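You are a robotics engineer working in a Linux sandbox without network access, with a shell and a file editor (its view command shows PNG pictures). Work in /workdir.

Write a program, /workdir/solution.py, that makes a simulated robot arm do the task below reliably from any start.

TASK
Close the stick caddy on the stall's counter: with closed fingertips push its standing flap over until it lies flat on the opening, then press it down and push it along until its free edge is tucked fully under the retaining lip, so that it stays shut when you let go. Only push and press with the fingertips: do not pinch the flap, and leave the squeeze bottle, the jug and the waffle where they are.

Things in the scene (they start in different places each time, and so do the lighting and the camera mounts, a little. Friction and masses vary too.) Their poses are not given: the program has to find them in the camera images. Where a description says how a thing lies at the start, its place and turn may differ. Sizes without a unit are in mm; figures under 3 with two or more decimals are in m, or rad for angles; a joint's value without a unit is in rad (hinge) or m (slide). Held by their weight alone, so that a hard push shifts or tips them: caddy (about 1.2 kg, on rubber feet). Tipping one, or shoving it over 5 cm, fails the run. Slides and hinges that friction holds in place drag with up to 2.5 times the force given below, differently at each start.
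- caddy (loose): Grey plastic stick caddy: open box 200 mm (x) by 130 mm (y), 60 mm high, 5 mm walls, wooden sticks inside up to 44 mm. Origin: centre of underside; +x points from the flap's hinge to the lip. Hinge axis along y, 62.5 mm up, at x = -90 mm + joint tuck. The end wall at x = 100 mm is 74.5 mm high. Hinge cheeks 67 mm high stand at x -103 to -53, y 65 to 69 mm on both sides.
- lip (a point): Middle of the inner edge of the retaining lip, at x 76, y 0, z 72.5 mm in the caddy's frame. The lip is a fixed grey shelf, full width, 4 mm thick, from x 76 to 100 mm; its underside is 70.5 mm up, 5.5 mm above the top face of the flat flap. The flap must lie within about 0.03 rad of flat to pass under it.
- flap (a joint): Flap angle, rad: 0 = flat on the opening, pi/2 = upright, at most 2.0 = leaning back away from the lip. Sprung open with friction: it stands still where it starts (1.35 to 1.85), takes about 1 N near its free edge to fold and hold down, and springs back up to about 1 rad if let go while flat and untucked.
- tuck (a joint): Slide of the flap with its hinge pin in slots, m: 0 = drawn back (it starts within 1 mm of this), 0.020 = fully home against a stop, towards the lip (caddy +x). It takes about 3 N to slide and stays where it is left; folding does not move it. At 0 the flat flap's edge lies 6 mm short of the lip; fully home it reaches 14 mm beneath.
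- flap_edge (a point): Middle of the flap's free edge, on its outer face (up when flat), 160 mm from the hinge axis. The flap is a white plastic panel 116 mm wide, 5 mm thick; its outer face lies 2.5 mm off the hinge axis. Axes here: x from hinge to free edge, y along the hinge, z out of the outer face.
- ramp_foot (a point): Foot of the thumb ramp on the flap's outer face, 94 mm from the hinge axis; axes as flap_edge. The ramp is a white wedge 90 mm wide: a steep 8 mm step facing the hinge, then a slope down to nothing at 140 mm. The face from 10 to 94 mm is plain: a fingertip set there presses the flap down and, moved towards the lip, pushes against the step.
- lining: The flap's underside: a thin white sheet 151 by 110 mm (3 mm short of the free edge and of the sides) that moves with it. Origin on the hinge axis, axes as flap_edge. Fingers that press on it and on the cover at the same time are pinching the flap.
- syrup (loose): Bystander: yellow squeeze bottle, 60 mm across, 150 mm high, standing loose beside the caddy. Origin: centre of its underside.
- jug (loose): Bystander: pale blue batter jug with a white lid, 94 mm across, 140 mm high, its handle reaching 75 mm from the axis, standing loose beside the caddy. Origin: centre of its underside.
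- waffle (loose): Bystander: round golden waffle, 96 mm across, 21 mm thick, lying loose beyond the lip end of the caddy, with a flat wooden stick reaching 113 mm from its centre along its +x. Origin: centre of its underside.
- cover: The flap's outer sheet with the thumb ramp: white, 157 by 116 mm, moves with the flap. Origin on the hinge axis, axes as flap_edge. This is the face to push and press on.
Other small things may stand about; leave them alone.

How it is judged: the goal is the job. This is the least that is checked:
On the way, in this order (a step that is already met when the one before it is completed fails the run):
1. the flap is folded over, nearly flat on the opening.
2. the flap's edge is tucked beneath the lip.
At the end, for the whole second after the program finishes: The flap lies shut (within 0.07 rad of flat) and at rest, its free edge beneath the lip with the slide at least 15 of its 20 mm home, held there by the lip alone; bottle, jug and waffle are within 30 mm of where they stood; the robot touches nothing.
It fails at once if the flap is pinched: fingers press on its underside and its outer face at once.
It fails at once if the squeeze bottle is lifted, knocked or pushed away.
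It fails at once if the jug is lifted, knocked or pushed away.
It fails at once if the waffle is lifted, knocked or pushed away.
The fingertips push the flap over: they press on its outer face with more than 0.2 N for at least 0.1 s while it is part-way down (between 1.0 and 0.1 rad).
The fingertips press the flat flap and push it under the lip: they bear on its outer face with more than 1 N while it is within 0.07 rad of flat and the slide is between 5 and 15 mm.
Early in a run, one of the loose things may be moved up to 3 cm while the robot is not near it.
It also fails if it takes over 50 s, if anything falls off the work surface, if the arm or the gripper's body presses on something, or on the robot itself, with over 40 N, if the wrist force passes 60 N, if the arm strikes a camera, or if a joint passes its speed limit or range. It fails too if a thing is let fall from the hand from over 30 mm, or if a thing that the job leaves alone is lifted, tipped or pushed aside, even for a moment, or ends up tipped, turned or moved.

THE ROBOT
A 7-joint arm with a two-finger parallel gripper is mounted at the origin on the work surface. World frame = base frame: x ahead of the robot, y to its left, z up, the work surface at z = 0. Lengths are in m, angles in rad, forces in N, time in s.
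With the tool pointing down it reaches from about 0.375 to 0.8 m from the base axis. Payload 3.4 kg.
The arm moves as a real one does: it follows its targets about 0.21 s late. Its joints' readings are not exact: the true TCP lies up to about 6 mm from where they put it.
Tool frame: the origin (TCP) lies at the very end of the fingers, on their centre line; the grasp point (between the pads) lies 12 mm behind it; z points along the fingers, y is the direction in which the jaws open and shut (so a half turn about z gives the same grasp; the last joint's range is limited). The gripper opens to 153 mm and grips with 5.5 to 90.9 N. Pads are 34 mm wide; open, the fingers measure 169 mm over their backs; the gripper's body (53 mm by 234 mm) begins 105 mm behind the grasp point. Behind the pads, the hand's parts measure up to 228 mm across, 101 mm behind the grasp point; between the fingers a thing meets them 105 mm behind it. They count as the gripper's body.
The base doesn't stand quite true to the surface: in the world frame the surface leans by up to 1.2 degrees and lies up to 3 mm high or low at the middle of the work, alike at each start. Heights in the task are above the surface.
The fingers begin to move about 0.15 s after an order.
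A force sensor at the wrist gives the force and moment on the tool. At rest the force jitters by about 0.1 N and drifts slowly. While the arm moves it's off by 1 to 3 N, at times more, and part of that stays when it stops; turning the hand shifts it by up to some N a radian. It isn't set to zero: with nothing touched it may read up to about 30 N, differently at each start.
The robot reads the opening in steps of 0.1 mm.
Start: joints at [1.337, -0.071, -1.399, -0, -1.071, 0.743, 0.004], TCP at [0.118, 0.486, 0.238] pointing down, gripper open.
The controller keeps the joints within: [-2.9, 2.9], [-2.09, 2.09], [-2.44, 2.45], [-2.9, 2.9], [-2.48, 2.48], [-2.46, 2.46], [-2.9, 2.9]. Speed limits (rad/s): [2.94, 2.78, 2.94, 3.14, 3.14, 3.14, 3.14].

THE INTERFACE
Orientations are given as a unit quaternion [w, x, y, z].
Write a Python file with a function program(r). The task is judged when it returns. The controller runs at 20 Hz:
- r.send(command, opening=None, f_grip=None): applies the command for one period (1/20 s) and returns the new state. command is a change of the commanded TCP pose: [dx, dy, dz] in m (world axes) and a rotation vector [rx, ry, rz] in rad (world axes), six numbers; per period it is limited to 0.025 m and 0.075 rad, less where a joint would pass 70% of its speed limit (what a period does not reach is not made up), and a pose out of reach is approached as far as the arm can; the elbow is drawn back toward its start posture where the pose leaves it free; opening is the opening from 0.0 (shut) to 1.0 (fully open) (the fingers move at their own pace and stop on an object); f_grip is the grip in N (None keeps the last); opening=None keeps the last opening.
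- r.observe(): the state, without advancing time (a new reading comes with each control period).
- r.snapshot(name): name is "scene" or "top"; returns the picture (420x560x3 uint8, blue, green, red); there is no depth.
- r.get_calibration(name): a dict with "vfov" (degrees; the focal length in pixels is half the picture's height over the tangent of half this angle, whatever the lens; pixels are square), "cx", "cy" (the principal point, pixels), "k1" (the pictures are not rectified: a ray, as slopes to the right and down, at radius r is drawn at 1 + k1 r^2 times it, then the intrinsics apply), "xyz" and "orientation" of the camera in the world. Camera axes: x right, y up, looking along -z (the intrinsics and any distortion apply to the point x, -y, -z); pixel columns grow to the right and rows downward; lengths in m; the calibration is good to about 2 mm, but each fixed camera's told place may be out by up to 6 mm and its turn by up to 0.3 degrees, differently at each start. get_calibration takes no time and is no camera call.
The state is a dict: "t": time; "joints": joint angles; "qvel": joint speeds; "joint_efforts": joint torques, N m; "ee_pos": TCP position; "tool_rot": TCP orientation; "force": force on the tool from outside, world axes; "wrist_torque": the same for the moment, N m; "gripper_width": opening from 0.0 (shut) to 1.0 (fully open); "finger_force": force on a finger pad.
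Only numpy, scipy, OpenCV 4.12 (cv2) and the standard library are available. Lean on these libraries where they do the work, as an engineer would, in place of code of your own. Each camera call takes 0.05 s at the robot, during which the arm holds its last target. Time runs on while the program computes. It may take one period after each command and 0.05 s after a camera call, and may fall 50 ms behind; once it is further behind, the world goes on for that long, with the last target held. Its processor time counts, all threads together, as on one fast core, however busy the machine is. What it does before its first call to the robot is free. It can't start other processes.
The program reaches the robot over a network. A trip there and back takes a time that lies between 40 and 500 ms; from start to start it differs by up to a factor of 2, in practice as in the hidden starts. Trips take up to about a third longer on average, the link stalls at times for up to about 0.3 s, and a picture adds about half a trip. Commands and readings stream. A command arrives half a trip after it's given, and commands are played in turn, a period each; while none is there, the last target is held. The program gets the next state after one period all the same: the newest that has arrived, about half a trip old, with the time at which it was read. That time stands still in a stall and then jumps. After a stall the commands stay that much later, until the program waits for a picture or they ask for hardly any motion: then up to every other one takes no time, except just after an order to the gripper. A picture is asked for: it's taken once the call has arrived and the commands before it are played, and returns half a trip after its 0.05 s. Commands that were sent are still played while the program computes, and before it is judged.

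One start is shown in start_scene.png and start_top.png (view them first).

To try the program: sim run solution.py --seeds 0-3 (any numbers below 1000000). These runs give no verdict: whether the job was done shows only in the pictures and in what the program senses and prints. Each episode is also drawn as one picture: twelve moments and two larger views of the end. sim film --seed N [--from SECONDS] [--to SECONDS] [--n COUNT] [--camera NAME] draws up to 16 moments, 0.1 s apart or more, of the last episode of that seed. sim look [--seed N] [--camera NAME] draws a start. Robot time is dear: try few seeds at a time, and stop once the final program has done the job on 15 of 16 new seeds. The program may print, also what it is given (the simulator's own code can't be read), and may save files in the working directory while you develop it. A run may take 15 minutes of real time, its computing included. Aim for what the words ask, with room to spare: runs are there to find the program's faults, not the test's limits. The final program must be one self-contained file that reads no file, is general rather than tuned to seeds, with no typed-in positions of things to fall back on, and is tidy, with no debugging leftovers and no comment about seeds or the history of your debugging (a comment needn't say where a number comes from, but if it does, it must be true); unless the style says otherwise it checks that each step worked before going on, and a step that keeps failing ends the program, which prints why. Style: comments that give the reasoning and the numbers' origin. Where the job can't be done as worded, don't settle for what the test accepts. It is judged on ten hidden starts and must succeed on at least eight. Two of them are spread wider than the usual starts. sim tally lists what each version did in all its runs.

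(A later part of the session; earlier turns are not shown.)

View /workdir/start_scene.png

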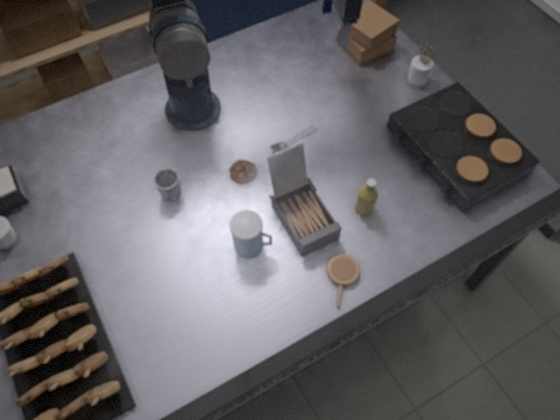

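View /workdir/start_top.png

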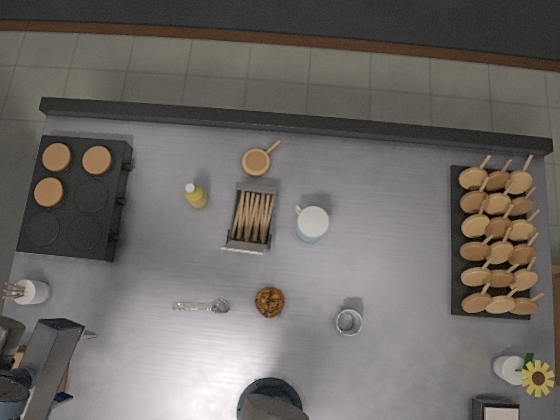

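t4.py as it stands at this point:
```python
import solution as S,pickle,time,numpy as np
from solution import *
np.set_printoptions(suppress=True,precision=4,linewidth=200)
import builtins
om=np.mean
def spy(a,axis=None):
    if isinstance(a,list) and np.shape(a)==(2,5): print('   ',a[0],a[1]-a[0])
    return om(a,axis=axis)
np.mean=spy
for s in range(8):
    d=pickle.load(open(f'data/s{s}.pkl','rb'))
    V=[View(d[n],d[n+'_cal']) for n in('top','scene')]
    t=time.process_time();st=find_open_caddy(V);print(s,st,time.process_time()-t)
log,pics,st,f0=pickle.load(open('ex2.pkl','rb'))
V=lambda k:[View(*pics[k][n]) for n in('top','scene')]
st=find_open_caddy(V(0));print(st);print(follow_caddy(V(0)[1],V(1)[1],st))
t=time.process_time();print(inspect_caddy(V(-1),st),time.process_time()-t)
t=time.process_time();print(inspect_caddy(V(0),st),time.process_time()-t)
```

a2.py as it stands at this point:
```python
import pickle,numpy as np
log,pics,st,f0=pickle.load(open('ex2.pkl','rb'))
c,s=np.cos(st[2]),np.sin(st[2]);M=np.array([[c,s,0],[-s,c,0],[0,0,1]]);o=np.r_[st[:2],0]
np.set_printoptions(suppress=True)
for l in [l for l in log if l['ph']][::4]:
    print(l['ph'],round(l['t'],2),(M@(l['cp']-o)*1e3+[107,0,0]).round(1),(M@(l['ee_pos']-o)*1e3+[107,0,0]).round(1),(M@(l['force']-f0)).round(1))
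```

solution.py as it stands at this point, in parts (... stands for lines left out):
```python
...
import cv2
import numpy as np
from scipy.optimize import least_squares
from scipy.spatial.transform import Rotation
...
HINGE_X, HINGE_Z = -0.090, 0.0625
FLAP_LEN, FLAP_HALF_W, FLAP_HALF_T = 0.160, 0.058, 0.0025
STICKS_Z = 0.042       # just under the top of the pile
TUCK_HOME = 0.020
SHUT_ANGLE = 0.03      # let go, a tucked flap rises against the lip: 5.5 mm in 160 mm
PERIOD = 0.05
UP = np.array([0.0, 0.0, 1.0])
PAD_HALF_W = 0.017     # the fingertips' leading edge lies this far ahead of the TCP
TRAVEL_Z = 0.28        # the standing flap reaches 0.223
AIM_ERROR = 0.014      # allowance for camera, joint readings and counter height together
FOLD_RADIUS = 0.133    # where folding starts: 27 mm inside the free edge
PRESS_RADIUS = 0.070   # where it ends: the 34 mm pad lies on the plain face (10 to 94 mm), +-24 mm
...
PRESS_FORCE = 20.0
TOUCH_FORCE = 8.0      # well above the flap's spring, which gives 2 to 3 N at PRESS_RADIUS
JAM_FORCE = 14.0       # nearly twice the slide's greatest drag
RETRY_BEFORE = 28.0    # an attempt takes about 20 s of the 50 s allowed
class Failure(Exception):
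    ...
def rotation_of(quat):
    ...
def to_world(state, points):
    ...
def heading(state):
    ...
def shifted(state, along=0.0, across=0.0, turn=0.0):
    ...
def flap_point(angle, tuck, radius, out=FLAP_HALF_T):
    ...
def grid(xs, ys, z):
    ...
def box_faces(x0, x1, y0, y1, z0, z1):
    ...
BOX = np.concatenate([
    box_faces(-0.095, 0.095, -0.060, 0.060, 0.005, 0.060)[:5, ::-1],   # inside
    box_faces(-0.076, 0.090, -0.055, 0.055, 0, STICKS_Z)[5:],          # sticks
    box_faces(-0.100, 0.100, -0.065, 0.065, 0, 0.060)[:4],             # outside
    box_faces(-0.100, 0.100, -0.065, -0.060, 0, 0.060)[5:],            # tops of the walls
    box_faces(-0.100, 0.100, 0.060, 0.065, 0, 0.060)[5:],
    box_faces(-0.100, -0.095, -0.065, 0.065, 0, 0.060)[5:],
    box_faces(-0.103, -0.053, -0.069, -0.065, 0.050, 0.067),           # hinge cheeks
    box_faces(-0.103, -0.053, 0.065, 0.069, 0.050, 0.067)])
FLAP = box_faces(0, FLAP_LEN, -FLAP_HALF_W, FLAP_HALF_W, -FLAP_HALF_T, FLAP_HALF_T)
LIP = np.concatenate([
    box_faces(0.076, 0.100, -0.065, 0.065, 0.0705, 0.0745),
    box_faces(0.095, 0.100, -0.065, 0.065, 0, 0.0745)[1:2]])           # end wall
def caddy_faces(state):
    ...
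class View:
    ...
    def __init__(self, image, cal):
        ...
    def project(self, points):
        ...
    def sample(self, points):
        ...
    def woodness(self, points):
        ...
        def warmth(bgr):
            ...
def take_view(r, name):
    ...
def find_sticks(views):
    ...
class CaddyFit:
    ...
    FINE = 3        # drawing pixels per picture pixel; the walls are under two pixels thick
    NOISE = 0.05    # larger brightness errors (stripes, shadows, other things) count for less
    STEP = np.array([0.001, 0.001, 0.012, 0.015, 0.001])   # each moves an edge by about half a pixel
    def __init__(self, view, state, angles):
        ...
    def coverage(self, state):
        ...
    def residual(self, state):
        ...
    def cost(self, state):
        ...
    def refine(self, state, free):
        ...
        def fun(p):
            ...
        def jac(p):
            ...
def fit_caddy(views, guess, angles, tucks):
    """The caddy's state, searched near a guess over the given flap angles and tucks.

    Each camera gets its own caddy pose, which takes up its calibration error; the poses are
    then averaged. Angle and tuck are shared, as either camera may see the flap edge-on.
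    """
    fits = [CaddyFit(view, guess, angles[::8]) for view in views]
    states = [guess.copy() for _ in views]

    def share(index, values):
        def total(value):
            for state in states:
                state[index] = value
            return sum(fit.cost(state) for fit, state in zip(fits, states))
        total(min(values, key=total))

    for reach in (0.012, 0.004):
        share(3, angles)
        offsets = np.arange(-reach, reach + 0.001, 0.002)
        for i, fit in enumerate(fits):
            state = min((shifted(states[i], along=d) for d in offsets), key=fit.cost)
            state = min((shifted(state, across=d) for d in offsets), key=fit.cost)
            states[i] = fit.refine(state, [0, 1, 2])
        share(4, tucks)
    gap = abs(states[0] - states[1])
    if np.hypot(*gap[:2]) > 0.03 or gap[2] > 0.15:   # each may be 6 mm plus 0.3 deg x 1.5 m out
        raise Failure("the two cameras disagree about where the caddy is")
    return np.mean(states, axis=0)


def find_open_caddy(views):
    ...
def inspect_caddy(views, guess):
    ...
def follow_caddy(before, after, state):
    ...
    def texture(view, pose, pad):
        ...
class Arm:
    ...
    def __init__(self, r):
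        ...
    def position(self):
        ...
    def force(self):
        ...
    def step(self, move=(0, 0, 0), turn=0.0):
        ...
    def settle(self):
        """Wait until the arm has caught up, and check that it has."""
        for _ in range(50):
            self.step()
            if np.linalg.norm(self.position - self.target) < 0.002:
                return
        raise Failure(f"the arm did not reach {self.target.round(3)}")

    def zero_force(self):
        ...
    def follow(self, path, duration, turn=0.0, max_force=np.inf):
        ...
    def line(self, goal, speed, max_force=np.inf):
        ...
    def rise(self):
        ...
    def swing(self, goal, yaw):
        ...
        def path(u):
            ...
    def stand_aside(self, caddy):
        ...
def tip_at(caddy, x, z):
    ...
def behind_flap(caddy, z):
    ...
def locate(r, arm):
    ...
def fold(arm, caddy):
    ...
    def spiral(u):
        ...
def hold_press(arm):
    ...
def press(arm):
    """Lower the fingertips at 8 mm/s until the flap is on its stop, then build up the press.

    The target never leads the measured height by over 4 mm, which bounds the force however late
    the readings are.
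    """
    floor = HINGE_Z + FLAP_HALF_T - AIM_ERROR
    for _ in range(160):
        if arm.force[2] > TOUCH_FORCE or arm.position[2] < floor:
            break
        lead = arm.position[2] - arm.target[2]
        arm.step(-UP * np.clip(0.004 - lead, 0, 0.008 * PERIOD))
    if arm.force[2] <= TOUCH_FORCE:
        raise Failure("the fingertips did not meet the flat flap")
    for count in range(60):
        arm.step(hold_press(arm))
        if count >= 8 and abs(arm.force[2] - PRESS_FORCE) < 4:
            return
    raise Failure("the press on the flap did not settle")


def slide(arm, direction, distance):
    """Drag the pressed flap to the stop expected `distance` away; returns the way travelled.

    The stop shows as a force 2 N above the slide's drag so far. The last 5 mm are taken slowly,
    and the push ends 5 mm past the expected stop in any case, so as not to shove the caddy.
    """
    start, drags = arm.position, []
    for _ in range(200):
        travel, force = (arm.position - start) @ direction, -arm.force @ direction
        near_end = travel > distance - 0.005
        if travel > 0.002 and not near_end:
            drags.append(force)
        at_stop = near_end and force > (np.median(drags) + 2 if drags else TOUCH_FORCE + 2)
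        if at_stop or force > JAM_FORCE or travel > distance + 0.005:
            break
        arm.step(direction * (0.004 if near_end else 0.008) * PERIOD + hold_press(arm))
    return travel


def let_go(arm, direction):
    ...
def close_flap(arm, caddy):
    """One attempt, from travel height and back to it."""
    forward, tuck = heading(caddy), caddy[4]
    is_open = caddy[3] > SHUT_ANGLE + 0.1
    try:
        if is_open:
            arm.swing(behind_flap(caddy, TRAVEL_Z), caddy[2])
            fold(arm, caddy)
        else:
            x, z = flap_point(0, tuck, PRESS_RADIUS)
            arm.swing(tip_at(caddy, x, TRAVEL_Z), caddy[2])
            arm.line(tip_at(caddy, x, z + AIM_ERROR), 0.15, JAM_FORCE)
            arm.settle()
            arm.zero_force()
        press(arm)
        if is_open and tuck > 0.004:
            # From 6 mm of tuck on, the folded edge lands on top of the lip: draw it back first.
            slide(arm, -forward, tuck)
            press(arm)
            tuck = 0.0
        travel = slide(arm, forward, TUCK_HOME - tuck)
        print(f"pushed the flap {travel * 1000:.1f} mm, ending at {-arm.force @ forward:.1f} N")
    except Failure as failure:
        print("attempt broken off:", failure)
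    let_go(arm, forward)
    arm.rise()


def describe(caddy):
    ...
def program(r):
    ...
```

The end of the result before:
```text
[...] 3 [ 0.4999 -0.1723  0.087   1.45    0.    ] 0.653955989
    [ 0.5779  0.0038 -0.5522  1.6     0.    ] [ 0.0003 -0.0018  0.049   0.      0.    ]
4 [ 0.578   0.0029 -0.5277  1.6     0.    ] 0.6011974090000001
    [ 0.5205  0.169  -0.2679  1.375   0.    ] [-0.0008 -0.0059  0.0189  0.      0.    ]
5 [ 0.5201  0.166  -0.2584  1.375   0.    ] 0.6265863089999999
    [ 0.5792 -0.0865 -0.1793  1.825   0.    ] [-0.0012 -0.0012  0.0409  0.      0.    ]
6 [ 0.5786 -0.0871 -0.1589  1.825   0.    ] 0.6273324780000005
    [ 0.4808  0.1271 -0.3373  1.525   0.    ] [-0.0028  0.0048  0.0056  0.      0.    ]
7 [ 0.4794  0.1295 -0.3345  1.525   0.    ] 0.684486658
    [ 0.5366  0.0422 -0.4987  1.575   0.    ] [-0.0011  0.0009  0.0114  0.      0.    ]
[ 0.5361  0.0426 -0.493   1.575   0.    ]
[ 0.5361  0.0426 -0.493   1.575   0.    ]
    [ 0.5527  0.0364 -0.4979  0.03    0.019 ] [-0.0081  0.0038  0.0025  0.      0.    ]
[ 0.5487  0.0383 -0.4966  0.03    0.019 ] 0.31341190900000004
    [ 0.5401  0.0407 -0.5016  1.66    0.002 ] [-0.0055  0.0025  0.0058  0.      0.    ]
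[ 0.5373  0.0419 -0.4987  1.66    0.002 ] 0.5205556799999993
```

```bash
cd /workdir; python3 - <<'E'
s=open('solution.py').read()
a=s.index("    states = [guess.copy()");b=s.index("    gap = abs(")
s=s[:a]+'''    states = [guess for _ in views]

    def share(index, values, offsets=(0.0,)):
        """States with the best common value of one entry; each may shift along the caddy to suit."""
        def best(fit, state, value):
            trials = np.array([shifted(state, along=d) for d in offsets])
            trials[:, index] = value
            return min(((fit.cost(trial), trial) for trial in trials), key=lambda pair: pair[0])
        options = [[best(fit, state, value) for fit, state in zip(fits, states)] for value in values]
        return [state for _, state in min(options, key=lambda option: sum(cost for cost, _ in option))]

    wide, narrow = np.arange(-0.012, 0.013, 0.002), np.arange(-0.008, 0.009, 0.002)
    states = share(3, angles)
    for i, fit in enumerate(fits):
        state = min((shifted(states[i], along=d) for d in wide), key=fit.cost)
        state = min((shifted(state, across=d) for d in narrow), key=fit.cost)
        states[i] = fit.refine(state, [0, 1, 2])
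    # A wrong angle can be hidden by a shift along the caddy, so the two are searched together.
    states = share(3, angles[abs(angles - states[0][3]) < 0.11], narrow)
    states = [fit.refine(state, [0, 1, 2]) for fit, state in zip(fits, states)]
    states = share(4, tucks, narrow[3:6])
'''+s[b:]
open('solution.py','w').write(s)
E
OMP_NUM_THREADS=1 python3 t4.py
cat > mk.py <<'E'
import sys
s=open('solution.py').read()
s+='''
import pickle
_program=program
class Spy:
    def __init__(s,r): s.r=r;s.log=[];s.pics=[]
    def observe(s): return s.r.observe()
    def get_calibration(s,n): return s.r.get_calibration(n)
    def snapshot(s,n):
        im=s.r.snapshot(n);s.pics.append((n,im,s.r.get_calibration(n)));return im
    def send(s,c,**k):
        import sys
        st=s.r.send(c,**k);f=sys._getframe(1);a=f.f_locals['self']
        while f.f_code.co_name in('step','follow','line','settle','zero_force'): f=f.f_back
        s.log.append((f.f_code.co_name,st['t'],a.target.copy(),st['ee_pos'],st['force']-a.bias,st['joints']));return st
_desc=describe;STATES=[]
def describe(c): STATES.append(c);return _desc(c)
def program(r):
    s=Spy(r)
    try: _program(s)
    finally:
        fn='/workdir/logs/%d.pkl'%int(abs(r.get_calibration('top')['xyz'][0])*1e7);print(fn)
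        pickle.dump((s.log,s.pics,STATES),open(fn,'wb'))
'''
if len(sys.argv)>1: s+=open(sys.argv[1]).read()
open('dbg.py','w').write(s)
E
cat > lg.py <<'E'
import pickle,numpy as np,sys
log,pics,S=pickle.load(open(sys.argv[1],'rb'));st=S[0]
c,s=np.cos(st[2]),np.sin(st[2]);M=np.array([[c,s,0],[-s,c,0],[0,0,1]]);o=np.r_[st[:2],0]
np.set_printoptions(suppress=True)
last=None
for i,(ph,t,cp,p,f,q) in enumerate(log):
    if ph!=last or (ph in('press','slide','let_go') and i%3==0) or (ph=='fold' and i%8==0):
        print(ph,round(t,2),(M@(cp-o)*1e3+[107,0,0]).round(1),(M@(p-o)*1e3+[107,0,0]).round(1),(M@f).round(1))
    last=ph
E
mkdir -p logs; python3 mk.py; sim run dbg.py --seeds 0-1; python3 lg.py logs/3051893.pkl
```

```text
    [ 0.5915 -0.0881 -0.6204  1.75    0.    ] [-0.0021  0.0004  0.05    0.      0.    ]
0 [ 0.5904 -0.0879 -0.5954  1.75    0.    ] 0.797135893
    [0.4979 0.1171 0.5318 1.525  0.    ] [ 0.0108 -0.0052  0.0362  0.      0.    ]
1 [0.5033 0.1145 0.5499 1.525  0.    ] 0.8572715399999999
    [ 0.541   0.0416 -0.5049  1.625   0.    ] [-0.0059  0.0016  0.0158  0.      0.    ]
2 [ 0.5381  0.0424 -0.497   1.625   0.    ] 0.7355749569999999
    [ 0.4926 -0.1742  0.0954  1.4     0.    ] [ 0.007   0.0036 -0.0083  0.      0.    ]
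3 [ 0.4961 -0.1724  0.0913  1.4     0.    ] 0.8102956189999997
    [ 0.5815  0.0016 -0.5328  1.65    0.    ] [-0.0034  0.0004  0.0299  0.      0.    ]
4 [ 0.5798  0.0019 -0.5179  1.65    0.    ] 0.7143722449999999
    [ 0.5205  0.169  -0.2679  1.375   0.    ] [-0.0008 -0.0059  0.0189  0.      0.    ]
5 [ 0.5201  0.166  -0.2584  1.375   0.    ] 0.7152666449999998
    [ 0.5765 -0.0864 -0.1689  1.85    0.    ] [ 0.0029 -0.0014  0.0303  0.      0.    ]
6 [ 0.578  -0.0871 -0.1537  1.85    0.    ] 0.7599887580000004
    [ 0.4785  0.1283 -0.3493  1.5     0.    ] [-0.0008  0.0034  0.0123  0.      0.    ]
7 [ 0.4781  0.13   -0.3432  1.5     0.    ] 0.8184079049999999
    [ 0.541   0.0416 -0.5049  1.625   0.    ] [-0.0059  0.0016  0.0158  0.      0.    ]
[ 0.5381  0.0424 -0.497   1.625   0.    ]
[ 0.5381  0.0424 -0.497   1.625   0.    ]
    [ 0.5545  0.0354 -0.4978  0.03    0.018 ] [-0.0097  0.0046  0.0031  0.      0.    ]
[ 0.5497  0.0378 -0.4962  0.03    0.018 ] 0.35182151499999925
    [ 0.542   0.0403 -0.5043  1.7     0.008 ] [-0.0078  0.0023  0.0097  0.      0.    ]
[ 0.5381  0.0414 -0.4995  1.7     0.008 ] 0.6131803439999999
seed 0: ran (23.48 s, 1.41 s of it while the program computed)
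  peaks (forces smoothed over 0.04 s; joint_speed as a share of its limit): {'wrist_N': 25.4, 'joint_speed': 0.23}
  printed:
    caddy at (0.590, -0.088) m, yaw -0.59, flap 1.75 rad, tuck 0.000 m
    pushed the flap 19.1 mm, ending at 5.8 N
    caddy at (0.590, -0.087) m, yaw -0.58, flap 0.03 rad, tuck 0.020 m
    done: the flap is shut and tucked under the lip
    /workdir/logs/3051893.pkl
seed 1: ran (22.86 s, 1.52 s of it while the program computed)
  peaks (forces smoothed over 0.04 s; joint_speed as a share of its limit): {'wrist_N': 26.36, 'joint_speed': 0.28}
  printed:
    caddy at (0.503, 0.115) m, yaw 0.55, flap 1.52 rad, tuck 0.000 m
    pushed the flap 19.6 mm, ending at 6.0 N
    caddy at (0.503, 0.116) m, yaw 0.54, flap 0.03 rad, tuck 0.020 m
    done: the flap is shut and tucked under the lip
    /workdir/logs/3048374.pkl
seed 0 drawn, picture: /workdir/pics/film_12_0.png
seed 1 drawn, picture: /workdir/pics/film_12_1.png
2 run
rise 0.03 [-603.9  214.1  239.1] [-603.9  214.1  237.8] [ 0.1 -0.   0.1]
swing 1.68 [-603.5  214.3  280. ] [-604.1  214.5  280.6] [-0.1  0.2 -0.1]
fold 5.52 [-59.   -0.  279.3] [-59.1   0.4 280.6] [ 1.2 -1.   0.1]
fold 5.82 [-59.   -0.  248.3] [-58.7   0.6 275.6] [ 1.5 -1.1  1. ]
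fold 6.22 [-59.    0.  195.8] [-59.9  -0.2 224.4] [ 1.9 -2.4  0.4]
fold 6.62 [-59.    0.  192.8] [-59.1   0.4 195.4] [ 1.1 -0.7 -0. ]
fold 7.02 [-59.    0.  192.8] [-58.9   0.5 193.8] [ 1.  -0.8  0. ]
fold 7.42 [-49.4  -0.  192.8] [-58.4   0.4 193.5] [-0.5 -0.1 -0. ]
fold 7.82 [ -7.4   0.  192.8] [-34.6   0.6 193.6] [-0.1  0.6 -0.3]
fold 8.22 [ 25.1   0.  192.8] [  7.5   0.5 193.5] [-0.7  0.1  0.1]
fold 8.62 [ 31.4  -0.  189.5] [ 25.8   0.5 193.1] [ 0.1 -0.5 -0.4]
fold 9.02 [ 48.3   0.  174.1] [ 36.6   0.3 185.5] [-0.3 -0.3  1.1]
fold 9.42 [ 66.3   0.  147.1] [ 55.4   0.4 165.3] [ 0.1 -0.2  1.5]
fold 9.82 [ 74.5  -0.  116.2] [ 70.3   0.6 136.3] [0.7 0.2 0.9]
fold 10.22 [72.7 -0.  92.2] [ 73.7   0.2 106.9] [-0.7 -0.2 -0.1]
fold 10.62 [68.8 -0.  80.3] [71.1  0.1 87.7] [ 1.3 -0.3  1.6]
press 10.87 [68.1 -0.  78.5] [68.7  0.3 81.1] [ 0.8 -0.4  1.6]
press 11.02 [68.1 -0.  77.3] [68.2  0.4 79.7] [ 1.2 -0.2  1.7]
press 11.17 [68.1 -0.  76.1] [68.3  0.5 79. ] [ 0.7 -0.5  1.5]
press 11.32 [68.1 -0.  74.9] [68.3  0.5 78.1] [ 1.  -0.7  1.6]
press 11.47 [68.1 -0.  73.7] [68.3  0.6 76.9] [ 1.1 -0.3  1.2]
press 11.62 [68.1 -0.  72.5] [68.1  0.5 75.3] [ 1.1 -0.2  1.8]
press 11.77 [68.1 -0.  71.3] [68.1  0.5 74. ] [ 1.5 -0.1  1.9]
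press 11.92 [68.1 -0.  70.1] [68.1  0.4 72.8] [1.8 0.4 2. ]
press 12.07 [68.1 -0.  68.9] [68.1  0.4 71.6] [1.8 0.2 1.7]
press 12.22 [68.1 -0.  67.7] [68.   0.4 70.3] [1.5 0.1 1.9]
press 12.37 [68.1 -0.  66.5] [68.   0.4 69.1] [1.4 0.3 1.8]
press 12.52 [68.1 -0.  65.3] [68.   0.4 67.9] [1.5 0.5 1.7]
press 12.67 [68.1 -0.  64.1] [68.1  0.4 66.7] [ 1.5 -0.1  1.8]
press 12.82 [68.1 -0.  62.9] [68.   0.4 65.5] [1.7 0.2 1.7]
press 12.97 [68.1 -0.  61.7] [68.   0.4 64.3] [2.1 0.1 2.3]
press 13.12 [68.1 -0.  60.5] [68.1  0.4 63.1] [1.8 0.3 2.1]
press 13.27 [68.1 -0.  59.3] [68.   0.4 61.9] [1.7 0.2 1.8]
press 13.42 [68.1 -0.  58.1] [68.   0.4 60.7] [1.8 0.3 2.1]
press 13.57 [68.1 -0.  56.9] [68.1  0.4 59.6] [1.7 0.2 2. ]
press 13.72 [68.1 -0.  55.7] [68.2  0.5 58.4] [1.9 0.  5.1]
press 13.87 [68.1 -0.  54.8] [68.2  0.5 57.9] [ 0.5 -0.5 11.6]
press 14.02 [68.1 -0.  54.6] [68.2  0.5 57.5] [-0.8 -0.7 17.2]
press 14.17 [68.1 -0.  54.5] [68.2  0.5 57.3] [-1.6 -0.7 19.4]
slide 14.32 [68.5 -0.  54.5] [68.3  0.5 57.2] [-1.9 -0.9 20.4]
slide 14.47 [69.7 -0.  54.5] [68.3  0.5 57.1] [-2.1 -1.1 22.2]
slide 14.62 [70.9  0.  54.6] [68.4  0.6 56.8] [-3.7 -2.1 25.2]
slide 14.77 [72.1  0.  54.8] [69.1  0.7 56.8] [-3.7 -2.7 24.7]
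slide 14.92 [73.3  0.  54.9] [70.3  0.7 56.9] [-3.4 -2.9 23.5]
slide 15.07 [74.5  0.  55. ] [71.4  0.7 56.9] [-3.8 -2.4 23.3]
slide 15.22 [75.7  0.  55.1] [72.6  0.7 57. ] [-3.6 -2.3 22.6]
slide 15.37 [76.9  0.  55.2] [73.8  0.7 57. ] [-3.6 -2.3 22. ]
slide 15.52 [78.1  0.  55.2] [75.   0.7 57.1] [-3.9 -2.4 21.8]
slide 15.67 [79.3  0.  55.3] [76.2  0.7 57.1] [-3.3 -1.7 21.1]
slide 15.82 [80.5  0.  55.3] [77.3  0.7 57.1] [-3.6 -1.6 21.2]
slide 15.97 [81.7  0.  55.4] [78.6  0.7 57.2] [-3.8 -1.3 20.7]
slide 16.12 [82.9  0.  55.4] [79.7  0.7 57.2] [-3.6 -1.3 20.8]
slide 16.27 [84.1  0.  55.4] [80.9  0.7 57.2] [-3.5 -1.6 20.7]
slide 16.4 [85.3  0.  55.4] [82.   0.8 57.2] [-4.  -1.9 20.7]
slide 16.57 [86.5  0.  55.4] [83.3  0.8 57.2] [-3.7 -1.2 20.4]
slide 16.72 [87.1  0.  55.4] [84.3  0.8 57.2] [-4.  -0.9 20.3]
slide 16.87 [87.7  0.  55.5] [85.2  0.8 57.2] [-3.5 -1.1 20.1]
slide 17.02 [88.3  0.  55.5] [85.9  0.8 57.2] [-3.5 -1.2 20.2]
slide 17.17 [88.9  0.  55.5] [86.5  0.8 57.3] [-3.6 -1.1 20.4]
slide 17.32 [89.5  0.  55.5] [87.2  0.8 57.3] [-3.6 -1.2 20.1]
slide 17.47 [90.1  0.  55.5] [87.4  0.7 57.2] [-5.  -0.3 20.6]
let_go 17.57 [90.3  0.  55.8] [87.4  0.7 57.2] [-6.3  0.2 20.8]
let_go 17.62 [90.1  0.  56.6] [87.4  0.7 57.2] [-6.5  0.2 21.2]
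let_go 17.77 [89.3  0.  61.5] [87.5  0.7 57.2] [-7.6  0.2 20.3]
let_go 17.92 [88.6  0.  66.3] [87.4  0.6 57.8] [-5.4  0.7 11.9]
rise 18.07 [88.4  0.  68.3] [87.6  0.7 60.3] [-0.5  0.4  0.6]
swing 19.32 [ 87.8   0.6 280. ] [ 90.7   1.5 260.7] [ 0.2 -0.8  0.4]
```

View /workdir/pics/film_12_1.png

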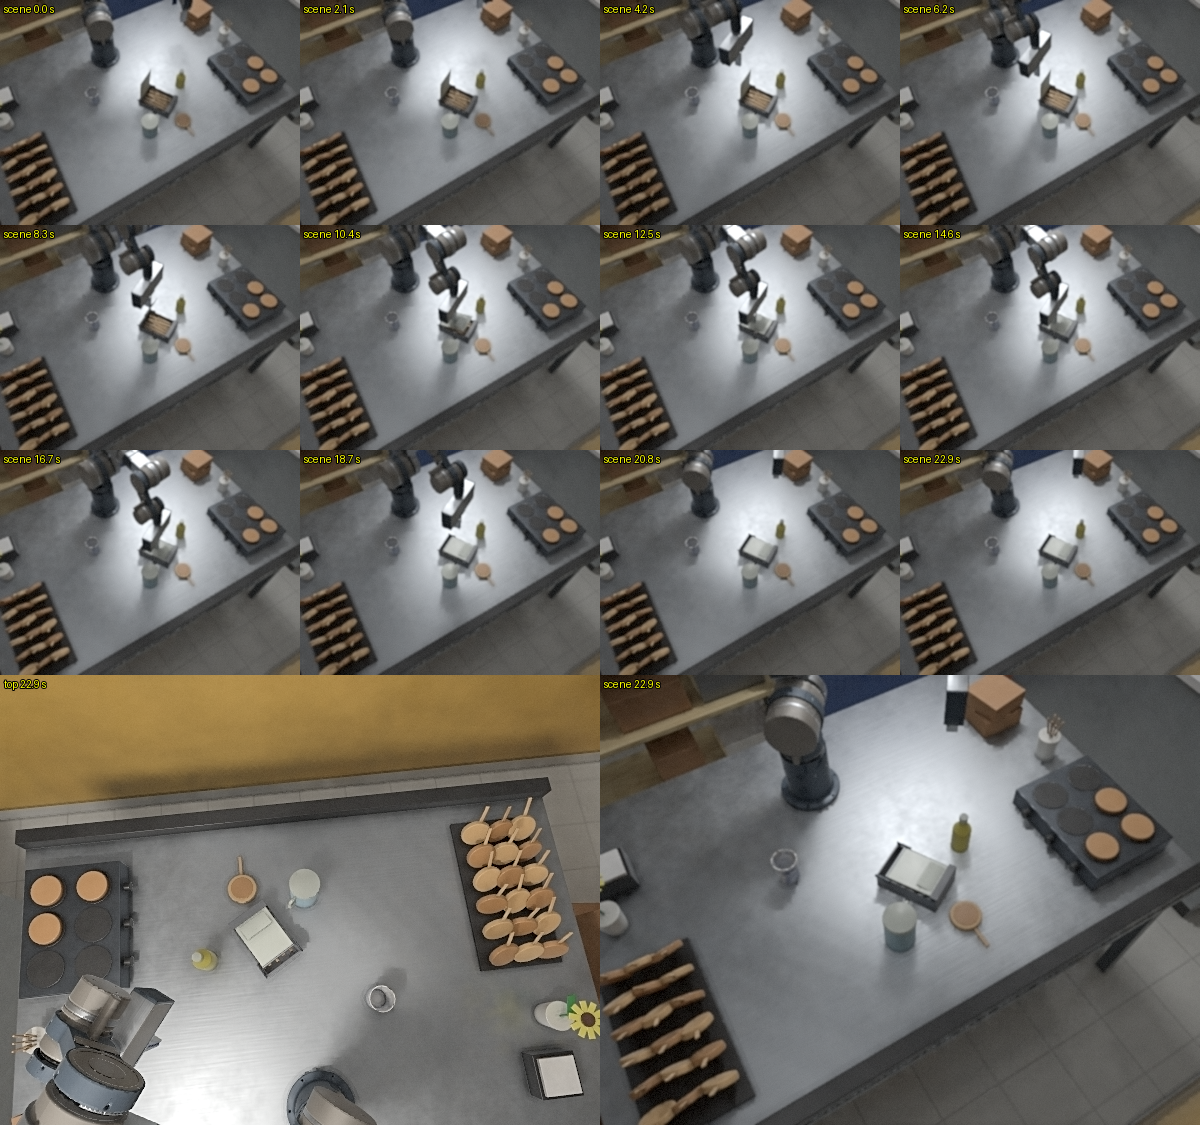

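```bash
cd /workdir; python3 - <<'E'
s=open('solution.py').read()
def rep(a,b):
    global s
    assert s.count(a)==1,a
    s=s.replace(a,b)
rep("FLAP_HALF_T - AIM_ERROR","FLAP_HALF_T - 1.5 * AIM_ERROR")
rep("self.target) < 0.002:","self.target) < 0.003:")
rep("def slide(arm, direction, distance):","def slide(arm, direction, distance, max_force):")
rep("drags else TOUCH_FORCE + 2)","drags else max_force)")
rep("force > JAM_FORCE or travel","force > max_force or travel")
rep("""            slide(arm, -forward, tuck)
            press(arm)
""","""            # The tuck of a standing flap is hard to see, so the pull stays under the caddy's grip.
            slide(arm, -forward, tuck, 10.0)
""")
rep("TUCK_HOME - tuck)","TUCK_HOME - tuck, JAM_FORCE)")
open('solution.py','w').write(s)
E
cat > sheet.py <<'E'
import pickle,sys,re
from solution import *
txt=open(sys.argv[1]).read();rows=[]
for seed,fn in re.findall(r'seed (\d+): .*?(/workdir/logs/\d+.pkl)',txt,re.S):
    log,pics,S=pickle.load(open(fn,'rb'));st=S[0]
    tops=[p for p in pics if p[0]=='top'];g=to_world(st,grid(np.arange(.29,-.2,-.002),np.arange(.3,-.3,-.002),.06))
    a,b=[View(*p[1:]).sample(g) for p in(tops[0],tops[-1])]
    im=np.clip(np.hstack([a,b,abs(a-b)*2])*1.15,0,255).astype(np.uint8);cv2.putText(im,seed,(5,20),0,.7,(0,255,255),2);rows.append(im)
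    sc=[View(*p[1:]) for p in pics if p[0]=='scene'];m=follow_caddy(sc[0],sc[1],st)
    sl=[l for l in log if l[0]=='slide'];d=S[-1]-st
    print(seed,'shift at hover',None if m is None else ((m-st)[:3]*1e3).round(0),'z flat %.1f'%(sl[-1][3][2]*1e3),'end shift',(d[:3]*1e3).round(1),'min r %.3f'%min(np.hypot(*l[3][:2]) for l in log),'drag %.1f'%np.median([-l[4]@heading(st) for l in sl]))
if len(rows)%2: rows.append(rows[0]*0)
cv2.imwrite('m1.png',np.vstack([np.hstack(rows[i:i+2]) for i in range(0,len(rows),2)]))
E
python3 mk.py; sim run dbg.py --seeds 3-10 | tee o1.txt | grep -v drawn; python3 sheet.py o1.txt
```

View /workdir/m1.png

```text
seed 3: ran (23.33 s, 1.47 s of it while the program computed)
  peaks (forces smoothed over 0.04 s; joint_speed as a share of its limit): {'wrist_N': 26.23, 'joint_speed': 0.3}
  printed:
    caddy at (0.496, -0.171) m, yaw 0.09, flap 1.40 rad, tuck 0.000 m
    pushed the flap 19.6 mm, ending at 6.5 N
    caddy at (0.497, -0.170) m, yaw 0.10, flap 0.03 rad, tuck 0.021 m
    done: the flap is shut and tucked under the lip
    /workdir/logs/3310133.pkl
seed 4: ran (22.86 s, 1.27 s of it while the program computed)
  peaks (forces smoothed over 0.04 s; joint_speed as a share of its limit): {'wrist_N': 25.94, 'joint_speed': 0.21}
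  printed:
    caddy at (0.580, 0.002) m, yaw -0.52, flap 1.65 rad, tuck 0.000 m
    pushed the flap 19.7 mm, ending at 8.0 N
    caddy at (0.578, 0.002) m, yaw -0.51, flap 0.03 rad, tuck 0.020 m
    done: the flap is shut and tucked under the lip
    /workdir/logs/3211462.pkl
seed 5: ran (22.41 s, 1.41 s of it while the program computed)
  peaks (forces smoothed over 0.04 s; joint_speed as a share of its limit): {'wrist_N': 26.31, 'joint_speed': 0.23}
  printed:
    caddy at (0.520, 0.166) m, yaw -0.26, flap 1.37 rad, tuck 0.000 m
    pushed the flap 19.7 mm, ending at 7.2 N
    caddy at (0.520, 0.168) m, yaw -0.26, flap 0.03 rad, tuck 0.020 m
    done: the flap is shut and tucked under the lip
    /workdir/logs/3081736.pkl
seed 6: ran (37.15 s, 1.72 s of it while the program computed)
  peaks (forces smoothed over 0.04 s; joint_speed as a share of its limit): {'wrist_N': 28.73, 'joint_speed': 0.29}
  printed:
    caddy at (0.578, -0.087) m, yaw -0.16, flap 1.85 rad, tuck 0.000 m
    pushed the flap 19.5 mm, ending at 6.0 N
    caddy at (0.577, -0.086) m, yaw -0.15, flap 0.03 rad, tuck 0.016 m
    pushed the flap 0.2 mm, ending at 14.3 N
    caddy at (0.578, -0.086) m, yaw -0.15, flap 0.03 rad, tuck 0.016 m
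    gave up: the flap is not tucked home, and there is no time for another attempt
    /workdir/logs/3005183.pkl
seed 7: ran (24.23 s, 1.46 s of it while the program computed)
  peaks (forces smoothed over 0.04 s; joint_speed as a share of its limit): {'wrist_N': 25.55, 'joint_speed': 0.24}
  printed:
    caddy at (0.478, 0.130) m, yaw -0.34, flap 1.50 rad, tuck 0.000 m
    pushed the flap 19.3 mm, ending at 9.4 N
    caddy at (0.478, 0.131) m, yaw -0.32, flap 0.03 rad, tuck 0.019 m
    done: the flap is shut and tucked under the lip
    /workdir/logs/2895679.pkl
seed 8: ran (22.99 s, 1.39 s of it while the program computed)
  peaks (forces smoothed over 0.04 s; joint_speed as a share of its limit): {'wrist_N': 25.88, 'joint_speed': 0.28}
  printed:
    caddy at (0.573, 0.053) m, yaw 0.34, flap 1.77 rad, tuck 0.000 m
    pushed the flap 19.7 mm, ending at 6.6 N
    caddy at (0.572, 0.054) m, yaw 0.35, flap 0.03 rad, tuck 0.020 m
    done: the flap is shut and tucked under the lip
    /workdir/logs/3042584.pkl
seed 9: ran (23.55 s, 1.79 s of it while the program computed)
  peaks (forces smoothed over 0.04 s; joint_speed as a share of its limit): {'wrist_N': 27.13, 'joint_speed': 0.29}
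  printed:
    caddy at (0.552, -0.029) m, yaw 0.33, flap 1.72 rad, tuck 0.000 m
    pushed the flap 19.2 mm, ending at 7.7 N
    caddy at (0.550, -0.026) m, yaw 0.33, flap 0.03 rad, tuck 0.019 m
    done: the flap is shut and tucked under the lip
    /workdir/logs/3193055.pkl
seed 10: ran (22.82 s, 1.31 s of it while the program computed)
  peaks (forces smoothed over 0.04 s; joint_speed as a share of its limit): {'wrist_N': 25.04, 'joint_speed': 0.27}
  printed:
    caddy at (0.588, -0.118) m, yaw -0.44, flap 1.57 rad, tuck 0.000 m
    pushed the flap 20.0 mm, ending at 6.2 N
    caddy at (0.589, -0.115) m, yaw -0.43, flap 0.03 rad, tuck 0.019 m
    done: the flap is shut and tucked under the lip
    /workdir/logs/3008548.pkl
8 run
3 shift at hover [0. 0. 0.] z flat 54.4 end shift [ 0.6  1.1 13.2] min r 0.410 drag 4.2
4 shift at hover [0. 0. 0.] z flat 58.2 end shift [-1.2  0.  16.8] min r 0.451 drag 5.9
5 shift at hover [0. 0. 0.] z flat 58.8 end shift [-0.1  1.7 -0.2] min r 0.445 drag 5.0
6 shift at hover [0. 0. 0.] z flat 56.4 end shift [-0.5  0.7  9.5] min r 0.402 drag 3.9
7 shift at hover [0. 0. 0.] z flat 58.1 end shift [-0.1  0.8 13.5] min r 0.388 drag 7.2
8 shift at hover [0. 0. 0.] z flat 57.8 end shift [-0.9  1.2  4.8] min r 0.411 drag 4.2
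9 shift at hover [0. 0. 0.] z flat 56.6 end shift [-1.1  2.7  5.9] min r 0.404 drag 5.7
10 shift at hover [0. 0. 0.] z flat 56.6 end shift [ 0.6  3.3 11.5] min r 0.451 drag 3.9
```

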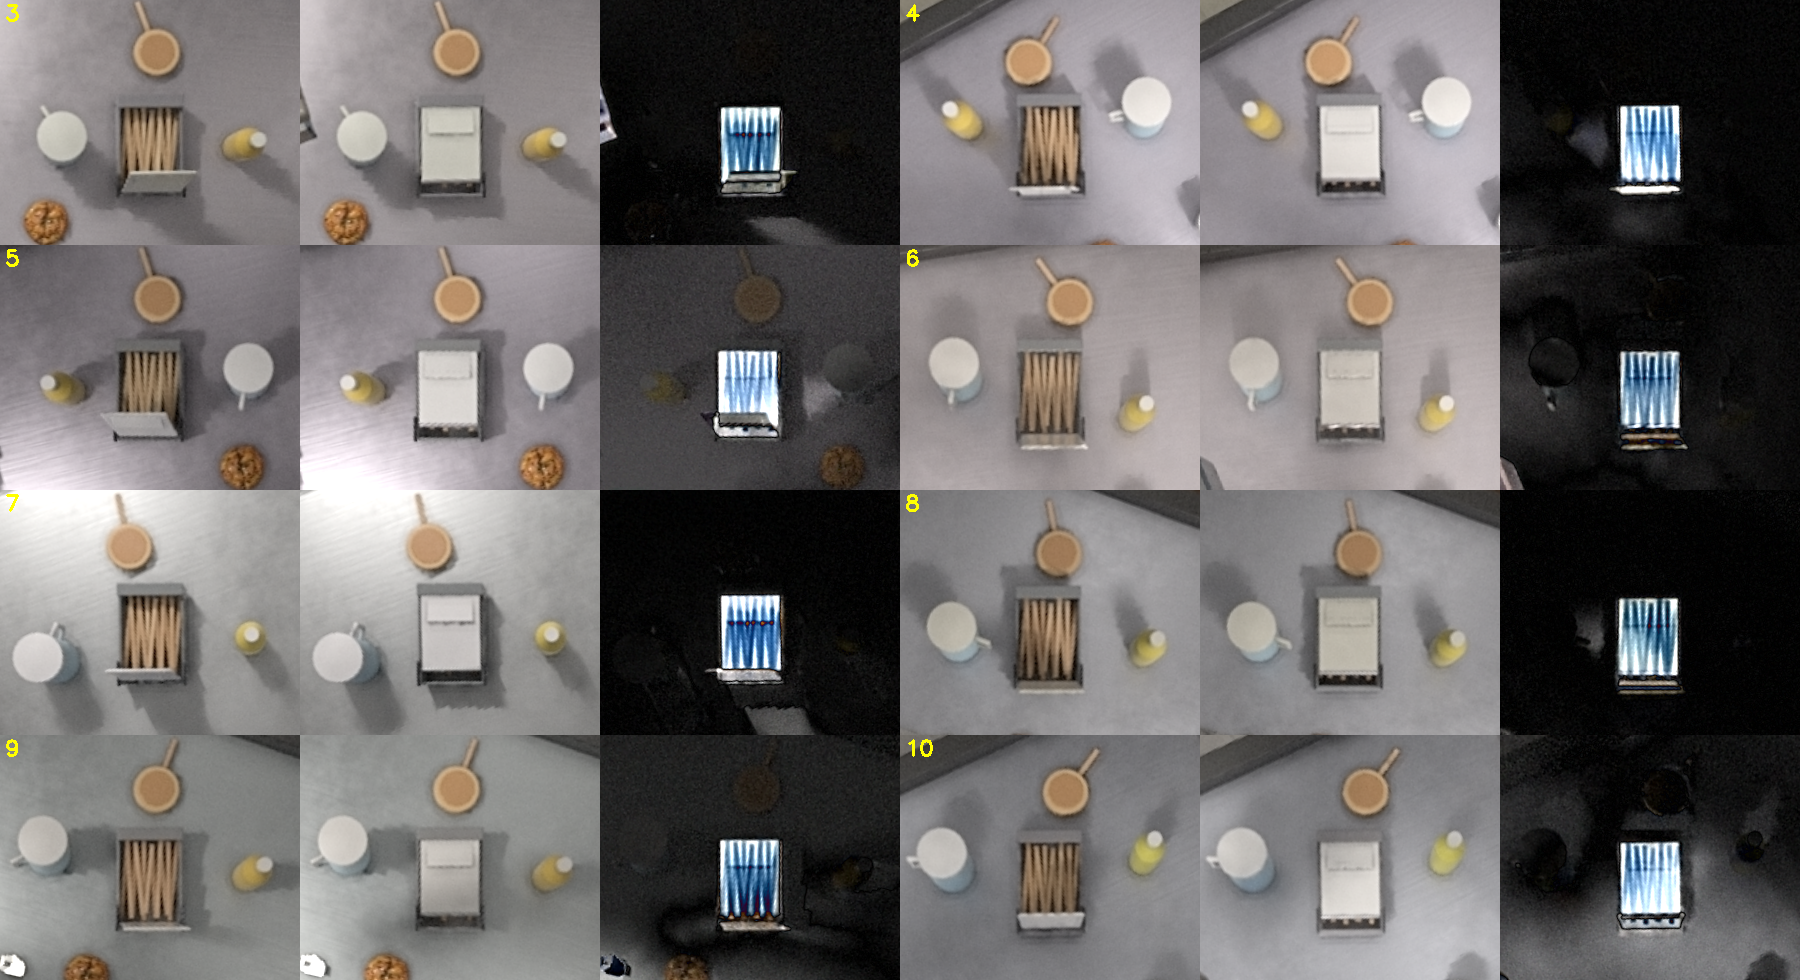

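```bash
cd /workdir; cat > t5.py <<'E'
import pickle,glob
from solution import *
import solution
np.set_printoptions(suppress=True,precision=4,linewidth=200)
om=np.mean;got=[]
def spy(a,axis=None):
    if isinstance(a,list) and np.shape(a)==(2,5): got[:]=a
    return om(a,axis=axis)
np.mean=spy
rows=[[],[]]
for fn in sorted(glob.glob('logs/*.pkl')):
    log,pics,S=pickle.load(open(fn,'rb'));V=[View(*p[1:]) for p in pics[-2:]]
    st=inspect_caddy(V,S[0]);print(fn,st)
    for k in range(2):
        f=CaddyFit(V[k],got[k],[.03]);T=np.arange(.012,.025,.001)
        c=np.array([min(f.cost(shifted(np.r_[got[k][:4],t],d)) for d in(-.002,-.001,0,.001,.002)) for t in T]);print('  ',k,T[c.argmin()].round(3),(c-c.min()).astype(int))
        rows[k].append(V[k].sample(to_world(got[k],grid(np.arange(.13,-.13,-.001),np.arange(.09,-.09,-.001),.066))))
cv2.imwrite('m1.png',np.vstack([np.hstack(r) for r in rows]).astype(np.uint8))
E
python3 t5.py
```

View /workdir/m1.png

```text
logs/2895679.pkl [ 0.4779  0.1308 -0.3249  0.03    0.019 ]
   0 0.018 [898 653 355 239 129  69   0  27 108 226 380 475 528]
   1 0.018 [521 434 336 227 114  32   0  29  65 153 259 361 461]
logs/3005183.pkl [ 0.5777 -0.0864 -0.1469  0.03    0.015 ]
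   0 0.017 [ 65  40  19   7   2   0   1  11  34  69  94 131 154]
   1 0.016 [229 147  68  27   0   8  46  95 161 228 324 396 462]
logs/3008548.pkl [ 0.589  -0.1147 -0.426   0.03    0.019 ]
   0 0.017 [112  93  68  46   7   0   0   2   8  40  44  87 124]
   1 0.02 [415 341 255 175 106  57  18   1   0  23  70 114 171]
logs/3042584.pkl [0.5719 0.054  0.3471 0.03   0.02  ]
   0 0.017 [155 112  61  40  22   0   7  19  12  69  91 138 168]
   1 0.024 [864 761 663 505 390 275 181 108  41  21  19   3   0]
logs/3048374.pkl [0.5033 0.1162 0.5432 0.03   0.02  ]
   0 0.022 [444 377 376 305 219 177  96  97  35   4   0   9  39]
   1 0.017 [267 179 111  43   5   0  11  20  31  63  99 166 175]
logs/3051893.pkl [ 0.5896 -0.0874 -0.5808  0.03    0.02  ]
   0 0.018 [321 303 158  94  30   8   0   1   5  65 106 207 273]
   1 0.019 [434 350 272 187 106  41  13   0   7  60 114 188 275]
logs/3081736.pkl [ 0.5196  0.1677 -0.2584  0.03    0.02  ]
   0 0.022 [473 385 313 260 209 155 106  66  30   4   0  12  43]
   1 0.019 [606 481 370 258 155  62   9   0  23  86 163 231 336]
logs/3193055.pkl [ 0.5505 -0.0263  0.3327  0.03    0.019 ]
   0 0.02 [190 155 135  97  62  33  13   1   0  12  26  59  98]
   1 0.019 [444 322 246 158  90  23   4   0  12  37  60  78  53]
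logs/3211462.pkl [ 0.5784  0.0019 -0.5067  0.03    0.02  ]
   0 0.022 [531 442 394 314 234 154 145  89  20  10   0  17  65]
   1 0.018 [485 388 283 173  97  20   0  13  43 124 218 314 414]
logs/3310133.pkl [ 0.4967 -0.1703  0.1011  0.03    0.021 ]
   0 0.021 [816 713 495 422 335 246 171  91  23   0  14  82 180]
   1 0.02 [802 712 592 477 314 198  99  32   0  20  48 125 227]
```

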